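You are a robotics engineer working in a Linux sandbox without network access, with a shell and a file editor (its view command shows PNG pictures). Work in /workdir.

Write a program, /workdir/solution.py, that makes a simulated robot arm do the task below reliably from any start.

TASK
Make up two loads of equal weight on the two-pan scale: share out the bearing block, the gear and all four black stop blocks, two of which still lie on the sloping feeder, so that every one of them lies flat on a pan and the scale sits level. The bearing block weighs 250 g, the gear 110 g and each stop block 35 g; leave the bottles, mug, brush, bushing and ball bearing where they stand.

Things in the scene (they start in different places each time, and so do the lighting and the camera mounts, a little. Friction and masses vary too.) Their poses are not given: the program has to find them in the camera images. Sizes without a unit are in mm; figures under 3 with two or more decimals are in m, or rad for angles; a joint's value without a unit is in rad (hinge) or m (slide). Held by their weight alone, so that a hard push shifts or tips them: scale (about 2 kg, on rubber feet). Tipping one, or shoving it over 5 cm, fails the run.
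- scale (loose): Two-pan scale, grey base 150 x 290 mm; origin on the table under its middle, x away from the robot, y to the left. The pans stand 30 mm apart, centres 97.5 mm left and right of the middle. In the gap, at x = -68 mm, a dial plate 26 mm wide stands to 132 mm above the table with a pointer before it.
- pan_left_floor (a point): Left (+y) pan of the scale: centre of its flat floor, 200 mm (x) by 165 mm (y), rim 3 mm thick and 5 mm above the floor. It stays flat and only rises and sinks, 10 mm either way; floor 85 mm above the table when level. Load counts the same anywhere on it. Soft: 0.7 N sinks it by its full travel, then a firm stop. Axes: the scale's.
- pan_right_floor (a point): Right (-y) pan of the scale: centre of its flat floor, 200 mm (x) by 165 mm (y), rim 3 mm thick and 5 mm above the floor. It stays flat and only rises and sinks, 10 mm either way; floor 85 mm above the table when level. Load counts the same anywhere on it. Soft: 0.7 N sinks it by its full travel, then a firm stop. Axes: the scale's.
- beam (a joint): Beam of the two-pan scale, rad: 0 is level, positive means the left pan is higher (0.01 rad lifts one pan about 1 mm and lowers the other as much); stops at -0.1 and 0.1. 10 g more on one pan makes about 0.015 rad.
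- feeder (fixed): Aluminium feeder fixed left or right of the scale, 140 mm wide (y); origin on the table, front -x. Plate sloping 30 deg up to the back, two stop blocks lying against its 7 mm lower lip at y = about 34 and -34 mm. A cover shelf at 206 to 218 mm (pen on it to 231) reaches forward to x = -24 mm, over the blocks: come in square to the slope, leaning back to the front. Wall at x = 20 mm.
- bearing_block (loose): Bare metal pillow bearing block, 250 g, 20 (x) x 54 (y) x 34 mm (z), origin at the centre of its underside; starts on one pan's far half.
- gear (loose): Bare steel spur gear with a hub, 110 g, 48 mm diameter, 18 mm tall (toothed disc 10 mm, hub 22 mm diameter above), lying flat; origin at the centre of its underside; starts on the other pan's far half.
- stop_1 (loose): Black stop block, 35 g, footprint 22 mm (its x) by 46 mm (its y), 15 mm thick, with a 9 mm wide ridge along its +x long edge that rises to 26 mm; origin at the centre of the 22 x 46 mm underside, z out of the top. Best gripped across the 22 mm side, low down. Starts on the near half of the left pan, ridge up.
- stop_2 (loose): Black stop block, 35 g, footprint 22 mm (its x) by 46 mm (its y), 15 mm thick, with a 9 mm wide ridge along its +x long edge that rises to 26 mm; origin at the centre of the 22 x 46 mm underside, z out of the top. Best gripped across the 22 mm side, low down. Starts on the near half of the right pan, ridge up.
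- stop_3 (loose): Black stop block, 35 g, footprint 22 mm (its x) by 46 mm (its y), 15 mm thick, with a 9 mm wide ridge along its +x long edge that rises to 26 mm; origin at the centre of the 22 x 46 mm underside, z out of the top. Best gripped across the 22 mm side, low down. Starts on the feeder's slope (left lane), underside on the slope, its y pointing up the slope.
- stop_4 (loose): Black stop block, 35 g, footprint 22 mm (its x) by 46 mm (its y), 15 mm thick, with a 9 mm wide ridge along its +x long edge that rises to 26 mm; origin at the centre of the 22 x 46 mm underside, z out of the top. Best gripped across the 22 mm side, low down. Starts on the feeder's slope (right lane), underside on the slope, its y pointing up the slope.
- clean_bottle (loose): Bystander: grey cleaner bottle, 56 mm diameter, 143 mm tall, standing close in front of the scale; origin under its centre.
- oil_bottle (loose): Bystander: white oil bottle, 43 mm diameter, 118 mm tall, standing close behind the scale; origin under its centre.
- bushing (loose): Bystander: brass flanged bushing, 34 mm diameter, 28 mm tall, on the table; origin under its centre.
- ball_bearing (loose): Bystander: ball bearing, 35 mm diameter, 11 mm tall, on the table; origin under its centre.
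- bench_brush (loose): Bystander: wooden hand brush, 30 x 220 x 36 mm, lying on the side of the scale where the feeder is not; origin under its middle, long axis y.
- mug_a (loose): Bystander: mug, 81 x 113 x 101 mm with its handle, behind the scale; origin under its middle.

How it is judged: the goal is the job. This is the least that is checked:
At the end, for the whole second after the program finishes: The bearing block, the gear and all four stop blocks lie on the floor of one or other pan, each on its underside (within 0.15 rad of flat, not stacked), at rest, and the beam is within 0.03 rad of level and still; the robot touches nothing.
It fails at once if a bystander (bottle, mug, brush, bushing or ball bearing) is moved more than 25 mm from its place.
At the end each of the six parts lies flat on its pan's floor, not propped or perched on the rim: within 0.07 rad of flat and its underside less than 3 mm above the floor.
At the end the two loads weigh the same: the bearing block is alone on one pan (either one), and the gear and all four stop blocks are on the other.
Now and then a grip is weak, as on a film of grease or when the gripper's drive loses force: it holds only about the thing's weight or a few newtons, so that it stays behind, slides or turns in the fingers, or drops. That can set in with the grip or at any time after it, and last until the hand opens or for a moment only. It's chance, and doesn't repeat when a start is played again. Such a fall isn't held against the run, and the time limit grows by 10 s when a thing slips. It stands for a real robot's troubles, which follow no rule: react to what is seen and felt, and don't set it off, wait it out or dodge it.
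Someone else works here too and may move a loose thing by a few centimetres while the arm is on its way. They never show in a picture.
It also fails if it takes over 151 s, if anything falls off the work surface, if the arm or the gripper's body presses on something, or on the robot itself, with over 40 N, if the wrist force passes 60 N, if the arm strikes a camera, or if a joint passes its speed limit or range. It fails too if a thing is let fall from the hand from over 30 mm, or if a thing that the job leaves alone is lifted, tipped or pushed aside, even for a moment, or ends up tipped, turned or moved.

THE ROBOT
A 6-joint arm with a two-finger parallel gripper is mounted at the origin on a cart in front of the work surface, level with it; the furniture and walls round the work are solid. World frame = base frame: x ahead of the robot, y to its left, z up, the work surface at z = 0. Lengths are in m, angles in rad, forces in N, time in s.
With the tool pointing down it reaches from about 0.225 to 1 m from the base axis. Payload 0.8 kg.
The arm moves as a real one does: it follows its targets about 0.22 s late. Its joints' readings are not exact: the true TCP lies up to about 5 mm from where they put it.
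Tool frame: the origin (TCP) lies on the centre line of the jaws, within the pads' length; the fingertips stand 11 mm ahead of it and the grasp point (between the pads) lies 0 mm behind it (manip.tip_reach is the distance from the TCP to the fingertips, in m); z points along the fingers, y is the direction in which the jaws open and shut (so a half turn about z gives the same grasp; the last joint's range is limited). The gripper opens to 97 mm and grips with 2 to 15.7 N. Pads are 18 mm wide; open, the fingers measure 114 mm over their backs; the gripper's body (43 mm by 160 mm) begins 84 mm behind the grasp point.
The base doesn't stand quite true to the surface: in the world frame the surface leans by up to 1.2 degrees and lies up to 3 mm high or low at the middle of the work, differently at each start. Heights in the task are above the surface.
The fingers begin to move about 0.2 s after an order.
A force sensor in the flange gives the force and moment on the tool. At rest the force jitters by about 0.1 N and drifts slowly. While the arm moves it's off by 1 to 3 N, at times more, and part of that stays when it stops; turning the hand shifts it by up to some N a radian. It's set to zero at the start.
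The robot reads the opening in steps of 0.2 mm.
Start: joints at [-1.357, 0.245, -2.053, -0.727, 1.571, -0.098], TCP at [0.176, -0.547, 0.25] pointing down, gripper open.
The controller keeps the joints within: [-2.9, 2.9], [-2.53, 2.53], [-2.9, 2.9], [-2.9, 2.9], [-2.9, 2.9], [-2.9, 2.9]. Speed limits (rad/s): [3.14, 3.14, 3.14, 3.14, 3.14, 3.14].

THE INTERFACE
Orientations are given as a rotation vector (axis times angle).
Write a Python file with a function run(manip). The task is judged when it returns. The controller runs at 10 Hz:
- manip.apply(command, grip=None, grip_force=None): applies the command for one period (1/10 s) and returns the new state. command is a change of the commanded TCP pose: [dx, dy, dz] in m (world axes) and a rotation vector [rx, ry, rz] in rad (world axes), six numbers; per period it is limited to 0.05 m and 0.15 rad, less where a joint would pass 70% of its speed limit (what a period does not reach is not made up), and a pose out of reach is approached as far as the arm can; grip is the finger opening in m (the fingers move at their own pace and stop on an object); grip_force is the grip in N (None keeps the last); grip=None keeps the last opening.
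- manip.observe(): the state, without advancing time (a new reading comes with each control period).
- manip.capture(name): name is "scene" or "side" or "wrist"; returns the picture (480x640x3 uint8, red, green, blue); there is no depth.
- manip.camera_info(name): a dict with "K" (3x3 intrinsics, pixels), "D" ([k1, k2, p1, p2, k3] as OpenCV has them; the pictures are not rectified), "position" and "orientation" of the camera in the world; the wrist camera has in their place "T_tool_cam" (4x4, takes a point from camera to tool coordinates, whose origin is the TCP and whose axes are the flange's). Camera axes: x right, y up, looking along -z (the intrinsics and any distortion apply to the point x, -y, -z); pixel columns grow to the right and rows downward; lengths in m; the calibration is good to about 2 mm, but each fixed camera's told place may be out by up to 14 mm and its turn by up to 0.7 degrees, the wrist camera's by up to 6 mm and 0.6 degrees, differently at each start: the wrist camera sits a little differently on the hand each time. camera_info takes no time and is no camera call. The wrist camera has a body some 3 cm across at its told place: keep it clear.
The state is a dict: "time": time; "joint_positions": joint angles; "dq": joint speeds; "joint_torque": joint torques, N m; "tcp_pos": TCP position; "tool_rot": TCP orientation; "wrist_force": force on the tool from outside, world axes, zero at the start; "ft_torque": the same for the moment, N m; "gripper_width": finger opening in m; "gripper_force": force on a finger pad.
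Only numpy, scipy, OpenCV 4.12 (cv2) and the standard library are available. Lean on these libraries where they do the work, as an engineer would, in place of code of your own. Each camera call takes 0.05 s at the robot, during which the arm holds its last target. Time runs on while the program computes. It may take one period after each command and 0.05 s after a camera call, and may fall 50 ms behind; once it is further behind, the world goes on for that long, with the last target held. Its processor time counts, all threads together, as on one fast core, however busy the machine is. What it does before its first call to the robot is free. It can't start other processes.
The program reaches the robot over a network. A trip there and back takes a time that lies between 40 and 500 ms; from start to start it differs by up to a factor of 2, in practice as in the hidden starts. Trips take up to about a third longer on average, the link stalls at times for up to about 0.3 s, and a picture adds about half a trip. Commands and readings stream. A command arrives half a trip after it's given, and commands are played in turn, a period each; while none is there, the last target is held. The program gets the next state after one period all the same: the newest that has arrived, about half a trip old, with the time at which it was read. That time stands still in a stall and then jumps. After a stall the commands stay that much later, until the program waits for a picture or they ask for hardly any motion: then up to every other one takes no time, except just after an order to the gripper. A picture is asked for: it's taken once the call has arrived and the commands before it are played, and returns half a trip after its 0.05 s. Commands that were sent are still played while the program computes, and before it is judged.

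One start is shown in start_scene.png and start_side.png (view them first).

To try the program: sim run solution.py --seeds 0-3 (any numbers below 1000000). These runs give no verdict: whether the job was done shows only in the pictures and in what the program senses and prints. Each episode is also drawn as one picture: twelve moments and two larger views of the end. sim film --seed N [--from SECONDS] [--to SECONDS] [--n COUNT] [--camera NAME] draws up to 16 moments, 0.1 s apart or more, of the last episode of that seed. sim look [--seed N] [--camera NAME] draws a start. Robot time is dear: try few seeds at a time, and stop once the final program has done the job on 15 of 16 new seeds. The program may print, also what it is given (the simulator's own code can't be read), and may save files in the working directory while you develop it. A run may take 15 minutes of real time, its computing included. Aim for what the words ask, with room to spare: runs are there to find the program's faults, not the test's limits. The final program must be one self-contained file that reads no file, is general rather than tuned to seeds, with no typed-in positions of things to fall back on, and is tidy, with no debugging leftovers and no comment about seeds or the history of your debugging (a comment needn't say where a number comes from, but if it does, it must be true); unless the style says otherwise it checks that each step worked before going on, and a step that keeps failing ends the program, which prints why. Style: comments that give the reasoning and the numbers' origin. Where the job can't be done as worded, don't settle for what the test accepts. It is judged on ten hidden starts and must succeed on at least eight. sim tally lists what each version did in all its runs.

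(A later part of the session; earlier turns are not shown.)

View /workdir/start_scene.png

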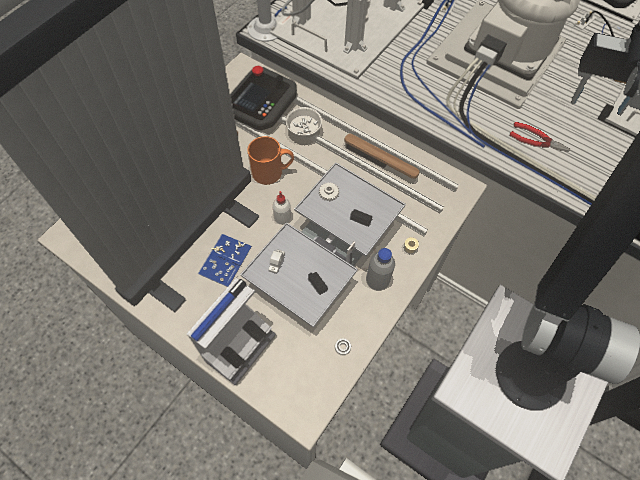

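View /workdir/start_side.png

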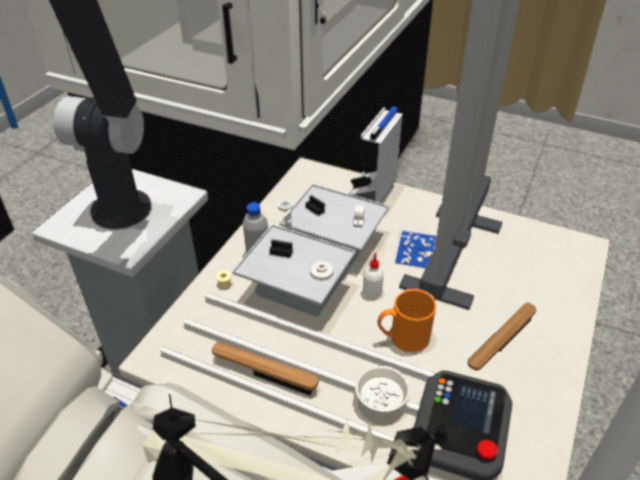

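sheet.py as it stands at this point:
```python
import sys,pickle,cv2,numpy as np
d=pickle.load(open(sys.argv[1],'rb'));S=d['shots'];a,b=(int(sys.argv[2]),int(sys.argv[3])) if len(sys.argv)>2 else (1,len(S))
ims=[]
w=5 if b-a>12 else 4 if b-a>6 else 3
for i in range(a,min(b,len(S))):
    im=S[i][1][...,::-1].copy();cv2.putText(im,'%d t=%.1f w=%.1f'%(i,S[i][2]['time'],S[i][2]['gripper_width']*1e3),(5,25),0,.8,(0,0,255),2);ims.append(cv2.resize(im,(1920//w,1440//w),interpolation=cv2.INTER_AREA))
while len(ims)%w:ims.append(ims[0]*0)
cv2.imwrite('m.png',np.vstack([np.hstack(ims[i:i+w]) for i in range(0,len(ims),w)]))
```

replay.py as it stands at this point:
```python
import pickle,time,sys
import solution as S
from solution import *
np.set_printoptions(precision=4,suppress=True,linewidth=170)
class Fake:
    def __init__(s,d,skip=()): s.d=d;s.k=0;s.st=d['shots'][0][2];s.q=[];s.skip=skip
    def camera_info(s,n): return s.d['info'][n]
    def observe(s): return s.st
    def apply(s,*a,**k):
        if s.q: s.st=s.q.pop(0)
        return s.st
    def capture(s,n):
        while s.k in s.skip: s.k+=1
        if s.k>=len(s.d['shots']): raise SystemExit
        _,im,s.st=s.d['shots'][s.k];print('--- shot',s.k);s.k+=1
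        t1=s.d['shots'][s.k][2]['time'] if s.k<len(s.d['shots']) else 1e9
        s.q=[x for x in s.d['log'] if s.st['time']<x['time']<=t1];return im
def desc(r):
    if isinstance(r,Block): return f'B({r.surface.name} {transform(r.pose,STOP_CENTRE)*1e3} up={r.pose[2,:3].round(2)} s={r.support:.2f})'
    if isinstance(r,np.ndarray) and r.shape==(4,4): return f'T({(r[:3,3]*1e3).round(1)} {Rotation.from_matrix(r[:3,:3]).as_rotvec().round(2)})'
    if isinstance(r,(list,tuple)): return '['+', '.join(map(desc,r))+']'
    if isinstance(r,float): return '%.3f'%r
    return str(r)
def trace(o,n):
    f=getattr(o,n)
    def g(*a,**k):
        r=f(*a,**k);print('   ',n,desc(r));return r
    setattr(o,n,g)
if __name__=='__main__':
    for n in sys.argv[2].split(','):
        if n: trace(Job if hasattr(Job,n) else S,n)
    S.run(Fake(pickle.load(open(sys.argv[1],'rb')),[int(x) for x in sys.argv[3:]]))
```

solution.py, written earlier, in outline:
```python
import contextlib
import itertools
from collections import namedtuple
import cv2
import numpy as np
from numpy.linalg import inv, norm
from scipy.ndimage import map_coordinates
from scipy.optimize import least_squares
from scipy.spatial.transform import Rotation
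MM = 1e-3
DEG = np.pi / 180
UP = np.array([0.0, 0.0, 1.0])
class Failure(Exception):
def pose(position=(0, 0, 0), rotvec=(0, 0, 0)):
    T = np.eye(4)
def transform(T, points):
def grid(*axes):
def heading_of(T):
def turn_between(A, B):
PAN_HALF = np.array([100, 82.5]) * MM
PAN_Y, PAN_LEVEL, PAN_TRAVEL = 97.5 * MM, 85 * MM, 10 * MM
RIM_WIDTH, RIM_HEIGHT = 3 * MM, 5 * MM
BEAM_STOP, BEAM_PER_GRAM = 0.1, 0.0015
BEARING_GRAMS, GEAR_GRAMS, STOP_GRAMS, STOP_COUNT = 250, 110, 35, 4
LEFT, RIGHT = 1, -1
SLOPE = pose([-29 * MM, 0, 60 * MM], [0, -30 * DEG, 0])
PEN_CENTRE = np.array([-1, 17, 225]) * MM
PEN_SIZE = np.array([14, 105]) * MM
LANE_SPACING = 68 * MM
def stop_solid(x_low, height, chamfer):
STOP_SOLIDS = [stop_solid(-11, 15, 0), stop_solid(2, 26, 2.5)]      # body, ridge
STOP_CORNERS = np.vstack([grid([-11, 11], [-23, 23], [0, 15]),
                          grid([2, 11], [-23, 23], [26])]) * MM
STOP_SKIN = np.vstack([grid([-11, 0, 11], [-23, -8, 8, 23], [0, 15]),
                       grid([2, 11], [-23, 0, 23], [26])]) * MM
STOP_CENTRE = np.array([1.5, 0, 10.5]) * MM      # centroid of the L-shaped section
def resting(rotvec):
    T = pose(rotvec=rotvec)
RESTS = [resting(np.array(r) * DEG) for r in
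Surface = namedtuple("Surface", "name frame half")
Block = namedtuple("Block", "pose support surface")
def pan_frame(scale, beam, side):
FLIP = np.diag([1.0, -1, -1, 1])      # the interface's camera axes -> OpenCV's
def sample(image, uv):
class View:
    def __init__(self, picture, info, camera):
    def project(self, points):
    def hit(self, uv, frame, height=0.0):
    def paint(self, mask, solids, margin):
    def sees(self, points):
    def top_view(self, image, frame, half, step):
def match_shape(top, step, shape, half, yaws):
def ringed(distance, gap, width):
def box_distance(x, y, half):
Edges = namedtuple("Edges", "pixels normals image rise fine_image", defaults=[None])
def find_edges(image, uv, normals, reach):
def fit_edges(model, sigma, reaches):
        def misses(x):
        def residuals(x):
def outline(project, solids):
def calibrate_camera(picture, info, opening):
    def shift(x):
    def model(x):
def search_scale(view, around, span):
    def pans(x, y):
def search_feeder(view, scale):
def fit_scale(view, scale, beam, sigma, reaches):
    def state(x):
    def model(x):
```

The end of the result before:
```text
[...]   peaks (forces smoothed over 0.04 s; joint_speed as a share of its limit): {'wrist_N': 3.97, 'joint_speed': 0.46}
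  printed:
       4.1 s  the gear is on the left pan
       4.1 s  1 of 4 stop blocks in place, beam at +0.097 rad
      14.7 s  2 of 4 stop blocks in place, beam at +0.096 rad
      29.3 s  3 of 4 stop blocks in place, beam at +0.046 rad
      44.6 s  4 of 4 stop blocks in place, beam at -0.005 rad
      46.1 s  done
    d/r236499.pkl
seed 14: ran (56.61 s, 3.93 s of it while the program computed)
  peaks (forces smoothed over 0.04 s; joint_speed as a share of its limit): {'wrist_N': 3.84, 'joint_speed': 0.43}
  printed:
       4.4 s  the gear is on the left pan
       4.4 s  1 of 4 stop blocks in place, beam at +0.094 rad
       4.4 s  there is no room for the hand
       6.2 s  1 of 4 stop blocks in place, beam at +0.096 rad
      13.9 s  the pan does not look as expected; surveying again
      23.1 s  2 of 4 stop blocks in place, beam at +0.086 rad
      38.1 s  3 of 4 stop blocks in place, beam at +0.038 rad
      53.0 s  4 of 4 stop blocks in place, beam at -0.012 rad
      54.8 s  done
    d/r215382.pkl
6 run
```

```bash
cd /workdir; python3 sheet.py d/r215382.pkl 1 8; python3 replay.py d/r215382.pkl search_feeder,fit_scale,look_again,plan_grasp,plan_place,look_in_hand,find_metal,pan_unchanged,fit_block 2>&1| cut -c1-170 | head -75
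```

View /workdir/m.png

```text
--- shot 0
    search_feeder T([ 597.6 -271.     0. ] [0.   0.   0.03])
--- shot 1
    fit_scale [T([562.6  16.3  -4.3] [ 0.   -0.    0.09]), 0.094, 0.923]
    fit_scale [T([562.6  16.3  -4.3] [ 0.   -0.    0.09]), 0.094, 0.923]
    fit_scale [T([562.6  16.3  -4.3] [ 0.   -0.    0.09]), 0.094, 0.923]
   4.4 s  the gear is on the left pan
    fit_block [T([521.6  87.3  90.2] [-0.   -0.    2.09]), 1.000]
    fit_block [T([530.4 -50.4  71.3] [ 0.   -0.    2.09]), 1.000]
    find_metal [0.165, T([608.1 113.7  90.2] [ 0.   -0.    0.09])]
    find_metal [0.498, T([626.9 -63.9  71.3] [ 0.   -0.    0.09])]
   4.4 s  1 of 4 stop blocks in place, beam at +0.094 rad
    plan_grasp [0.052, T([529.7 -49.1  88.3] [-3.04 -0.8   0.  ]), T([ 0.   1.5 17. ] [ 2.22 -2.22 -0.  ]), 0.022, 0.044]
    plan_grasp [0.052, T([529.7 -49.1  88.3] [-3.04 -0.8   0.  ]), T([ 0.   1.5 17. ] [ 2.22 -2.22 -0.  ]), 0.022, 0.044]
   4.4 s  there is no room for the hand
--- shot 2
    fit_scale [T([560.4  13.4  -4.3] [-0.   -0.    0.08]), 0.096, 0.914]
    fit_scale [T([560.4  13.4  -4.3] [-0.   -0.    0.08]), 0.096, 0.917]
    fit_scale [T([560.4  13.4  -4.3] [-0.   -0.    0.08]), 0.096, 0.917]
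    fit_block [T([519.8  84.7  90.2] [-0.    0.    2.09]), 1.000]
    fit_block [T([528.  -53.1  71.5] [-0.    0.    2.08]), 1.000]
    find_metal [0.147, T([593.3 105.4  90. ] [-0.   -0.    0.08])]
    find_metal [0.503, T([624.4 -66.7  71.5] [-0.   -0.    0.08])]
   6.2 s  1 of 4 stop blocks in place, beam at +0.096 rad
    plan_grasp [0.051, T([527.3 -51.7  88.5] [3.04 0.79 0.  ]), T([-0.   1.5 17. ] [-2.22  2.22 -0.  ]), 0.022, 0.044]
    plan_grasp [0.051, T([527.3 -51.7  88.5] [3.04 0.79 0.  ]), T([-0.   1.5 17. ] [-2.22  2.22 -0.  ]), 0.022, 0.044]
--- shot 3
    fit_block [T([528.9 -52.9  72.2] [-0.    0.    2.08]), 0.791]
    fit_block [T([530.4 -52.6  76.1] [-0.01  0.01  2.08]), 1.000]
    look_again B(-1 [529.6407 -51.1884  86.5354] up=[-0.01  0.    1.  ] s=1.00)
    plan_grasp [0.051, T([529.6 -51.2  93. ] [3.04 0.79 0.  ]), T([-0.   1.5 17. ] [-2.22  2.22 -0.  ]), 0.022, 0.044]
    plan_place [T([611.8 165.2 105.2] [3.13 0.13 0.  ]), 1]
--- shot 4
    fit_block [T([612.2 164.9 108.1] [-0.    0.01  1.65]), 0.974]
    look_in_hand T([ 0.7  0.1 16.6] [ 2.23 -2.21  0.  ])
    fit_scale [T([559.8  12.2  -4.2] [-0.   -0.    0.08]), 0.100, 0.820]
    fit_scale [T([560.3  12.8  -3.3] [-0.   -0.    0.09]), 0.099, 0.933]
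    find_metal [0.579, T([608.7 113.7  91.3] [-0.   -0.    0.09])]
    pan_unchanged False
  13.9 s  the pan does not look as expected; surveying again
--- shot 5
    fit_scale [T([561.5  13.3  -2.3] [-0.   -0.    0.08]), 0.092, 0.962]
    fit_scale [T([561.5  13.3  -2.3] [-0.   -0.    0.08]), 0.092, 0.962]
    fit_scale [T([561.5  13.3  -2.3] [-0.   -0.    0.08]), 0.092, 0.962]
    fit_block [T([520.6  84.4  92. ] [-0.   -0.    2.09]), 1.000]
    find_metal [0.151, T([607.1 112.1  91.9] [-0.   -0.    0.08])]
    find_metal [0.494, T([625.2 -67.   73.9] [-0.   -0.    0.08])]
    plan_place [T([565.1  62.4 107.7] [3.14 0.13 0.01]), 1]
--- shot 6
    fit_block [T([566.   62.4 111.6] [-0.01 -0.    1.65]), 0.795]
    fit_block [T([566.7  62.2 112.7] [-0.03 -0.01  1.65]), 0.823]
    fit_block [T([571.5  62.6 113.4] [-0.29 -0.3   1.62]), 0.554]
    fit_block [T([563.2  62.  108.8] [0.22 0.24 1.64]), 0.697]
    fit_block [T([575.   62.7 116.5] [-0.38 -0.4   1.6 ]), 0.565]
    fit_block [T([563.8  61.2 141.1] [0.9  0.97 1.43]), 0.200]
    fit_block [T([587.4  64.  134.5] [-1.22 -1.31  1.24]), 0.718]
    fit_block [T([557.6  62.5 136.5] [0.92 1.   1.43]), 0.000]
    fit_block [T([566.6  62.2 112.5] [-0.02 -0.01  1.65]), 0.795]
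    fit_block [T([573.6  62.7 112. ] [-0.4  -0.42  1.6 ]), 0.470]
    fit_block [T([563.2  62.  108.8] [0.23 0.25 1.65]), 0.703]
    fit_block [T([581.1  63.4 111.5] [-0.66 -0.73  1.53]), 0.476]
    fit_block [T([558.1  61.6 121.7] [0.72 0.79 1.51]), 0.239]
    fit_block [T([588.   64.  131.4] [-1.15 -1.26  1.28]), 0.675]
    fit_block [T([562.5  62.6 130.1] [1.21 1.32 1.24]), 0.385]
    look_in_hand T([ 0.6  0.2 16.8] [ 2.23 -2.22  0.  ])
    fit_scale [T([560.7  13.7  -2.3] [-0.   -0.    0.08]), 0.092, 0.833]
    fit_scale [T([560.7  13.5  -4.6] [ 0.   -0.    0.08]), 0.092, 0.882]
    find_metal [0.213, T([607.9 112.1  89.9] [ 0.   -0.    0.08])]
    pan_unchanged True
--- shot 7
    fit_scale [T([560.1  12.9  -2. ] [-0.   -0.    0.08]), 0.086, 0.902]
    fit_scale [T([560.2  12.9  -2.1] [-0.01 -0.    0.08]), 0.087, 0.893]
    fit_scale [T([560.2  12.8  -2.1] [-0.01 -0.    0.08]), 0.087, 0.893]
    fit_block [T([519.6  84.2  91.6] [-0.01  0.01  2.08]), 0.983]
    fit_block [T([563.1  62.8  91.4] [-0.    0.    1.65]), 1.000]
```

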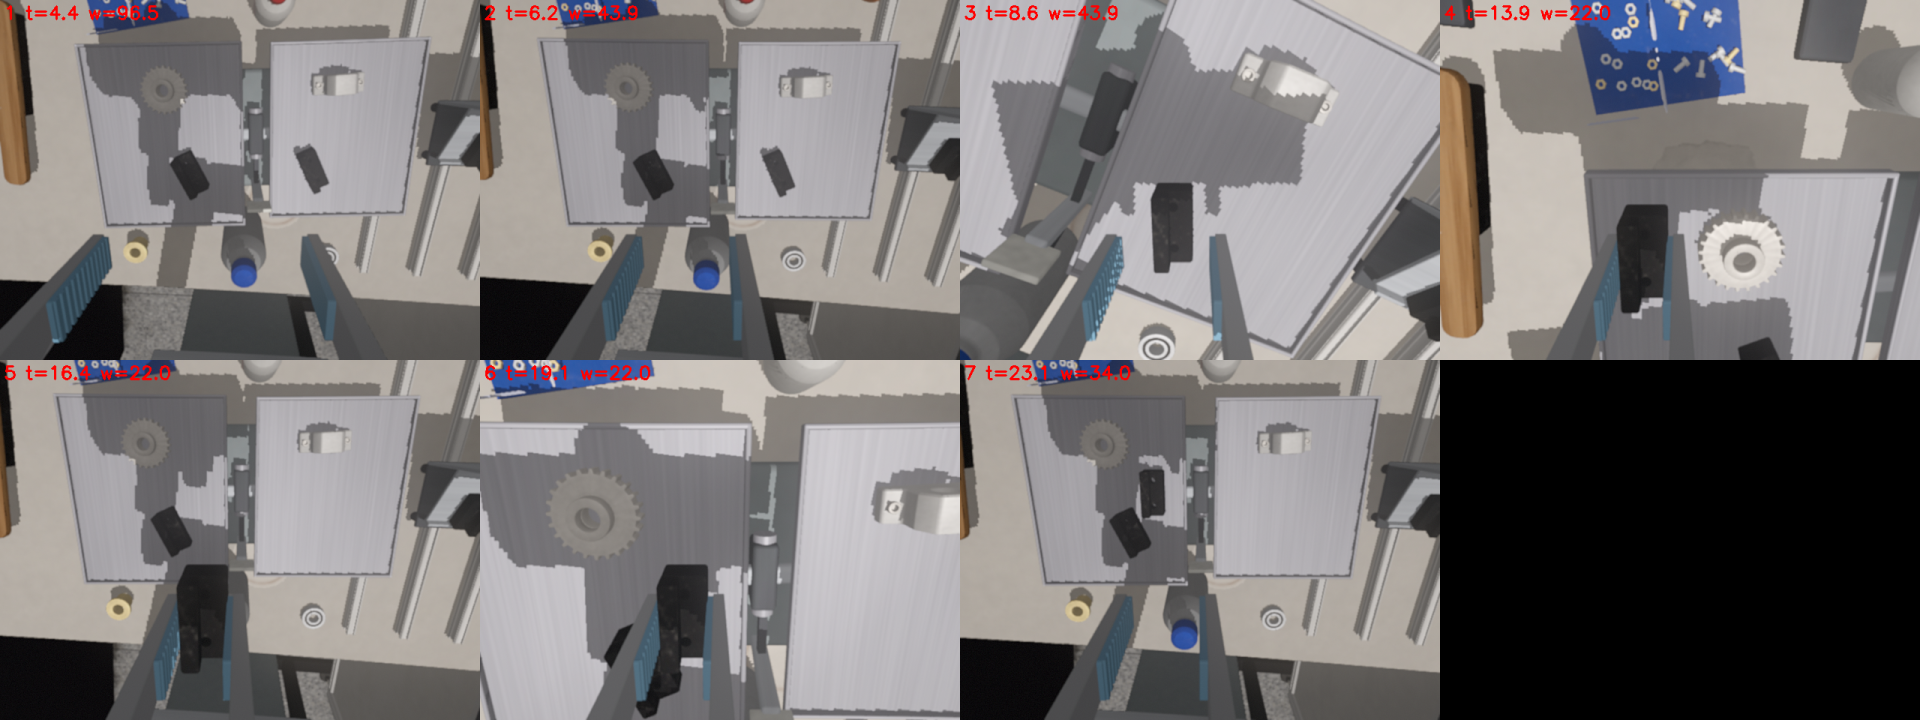

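```bash
cd /workdir; cat > mk.py <<'E'
# collect (view, pan, blocks, gear) of every find_metal call on survey pictures
import glob,pickle,io,contextlib
import solution as S
from solution import *
out=[]
for f in sorted(glob.glob('d/r*.pkl')):
    d=pickle.load(open(f,'rb'))
    from replay import Fake
    j=Job(Fake(d))
    with contextlib.redirect_stdout(io.StringIO()): j.get_bearings()
    for i,(n,im,st) in enumerate(d['shots']):
        if n=='wrist' and np.linalg.norm(st['tcp_pos']-j.survey_pose()[:3,3])<.012 and st['gripper_width']>.03:
            j.arm.state=st;j.arm.pose=pose(st['tcp_pos'],st['tool_rot']);v=j.arm.look(im)
            try: j.locate_scale(v);j.locate_parts(v)
            except Failure as e: print(f,i,e)
            for p in j.pans(): out.append((f,i,v,p.frame,list(j.blocks),p.name==j.target))
pickle.dump(out,open('metal.pkl','wb'));print(len(out))
E
python3 mk.py; cat > t8.py <<'E'
import pickle
from solution import *
D=pickle.load(open('metal.pkl','rb'))
def maps(view,pan,blocks):
    step=1.5*MM;frame=pan@pose([0,0,10*MM]);half=PAN_HALF-9*MM
    covered=view.hidden.copy()
    for b in blocks: view.paint(covered,[transform(b.pose,STOP_CORNERS)],6)
    free=view.top_view(covered,frame,half,step)==0
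    rgb=cv2.GaussianBlur(view.top_view(view.rgb,frame,half,step),(0,0),.8);grey=rgb.mean(2)
    b=view.top_view(view.blueness,frame,half,step)
    warm=np.clip((np.median(b[free])-b)/.03,-.5,1)
    shine=np.clip((grey/np.percentile(grey[free],80)-1)/.08,0,1)
    tex=np.clip(cv2.blur(abs(np.log((cv2.medianBlur(grey,5)+20)/(grey+20))),(3,3))/.02,0,1)
    hue=rgb/(grey[...,None]+5);tint=np.clip(norm(hue-np.median(hue[free],axis=0),axis=2)/.03,0,1)
    return free,dict(warm=warm,shine=shine,tex=tex,tint=tint)
def run(m,free,gear):
    step=1.5*MM;md=np.median(m[free]);m=np.pad(np.where(free,m,md),30,constant_values=md)
    f=(lambda m:match_shape(m,step,lambda x,y:ringed(np.hypot(x,y)-24*MM,2*MM,8*MM),[30*step]*2,[0])) if gear else (lambda m:match_shape(m,step,lambda x,y:ringed(box_distance(x,y,[10*MM,27*MM]),2*MM,8*MM),[30*step]*2,np.arange(0,180,10)*DEG))
    s,T=f(m);c=(T[:2,3]/step+np.array(m.shape)//2).astype(int);m2=m.copy();cv2.circle(m2,(int(c[1]),int(c[0])),22,float(md),-1)
    return s,f(m2)[0],T[:2,3]
W={'old':dict(tint=1,shine=1,tex=1),'w+s+t':dict(warm=1,shine=1,tex=1),'2w+s+t':dict(warm=1.5,shine=.75,tex=.75),'warm':dict(warm=3)}
R={k:[] for k in W};ims=[];seen=set()
for f,i,v,pan,bl,g in D:
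    free,M=maps(v,pan,bl)
    for k,w in W.items(): R[k].append((f,g,*run(sum(M[a]*b for a,b in w.items())/3,free,g)))
    if g and f not in seen:
        seen.add(f);ims.append(np.vstack([np.clip(M[a]*170+85,0,255) for a in M]).astype('u1'))
cv2.imwrite('m.png',np.hstack(ims))
for k,r in R.items():
  for g in(True,False):
    x=[a for a in r if a[1]==g];s=np.array([a[2] for a in x]);s2=np.array([a[3] for a in x])
    dev=[norm(a[4]-np.median([b[4] for b in x if b[0]==a[0]],axis=0)) for a in x]
    print(k,g,'min score %.2f  min ratio %.1f  max dev %.1f'%(s.min(),(s/s2).min(),max(dev)*1e3),x[np.argmin(s)][0])
E
python3 t8.py
```

View /workdir/m.png

```text
128
old True min score 0.15  min ratio 0.9  max dev 14.8 d/r215382.pkl
old False min score 0.18  min ratio 1.0  max dev 1.5 d/r220371.pkl
w+s+t True min score 0.17  min ratio 2.9  max dev 1.5 d/r233706.pkl
w+s+t False min score 0.25  min ratio 1.5  max dev 1.5 d/r233706.pkl
2w+s+t True min score 0.15  min ratio 1.7  max dev 3.0 d/r233706.pkl
2w+s+t False min score 0.27  min ratio 2.0  max dev 2.1 d/r233706.pkl
warm True min score 0.20  min ratio 1.1  max dev 16.6 d/r233706.pkl
warm False min score 0.27  min ratio 1.6  max dev 1.5 d/r195814.pkl
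```

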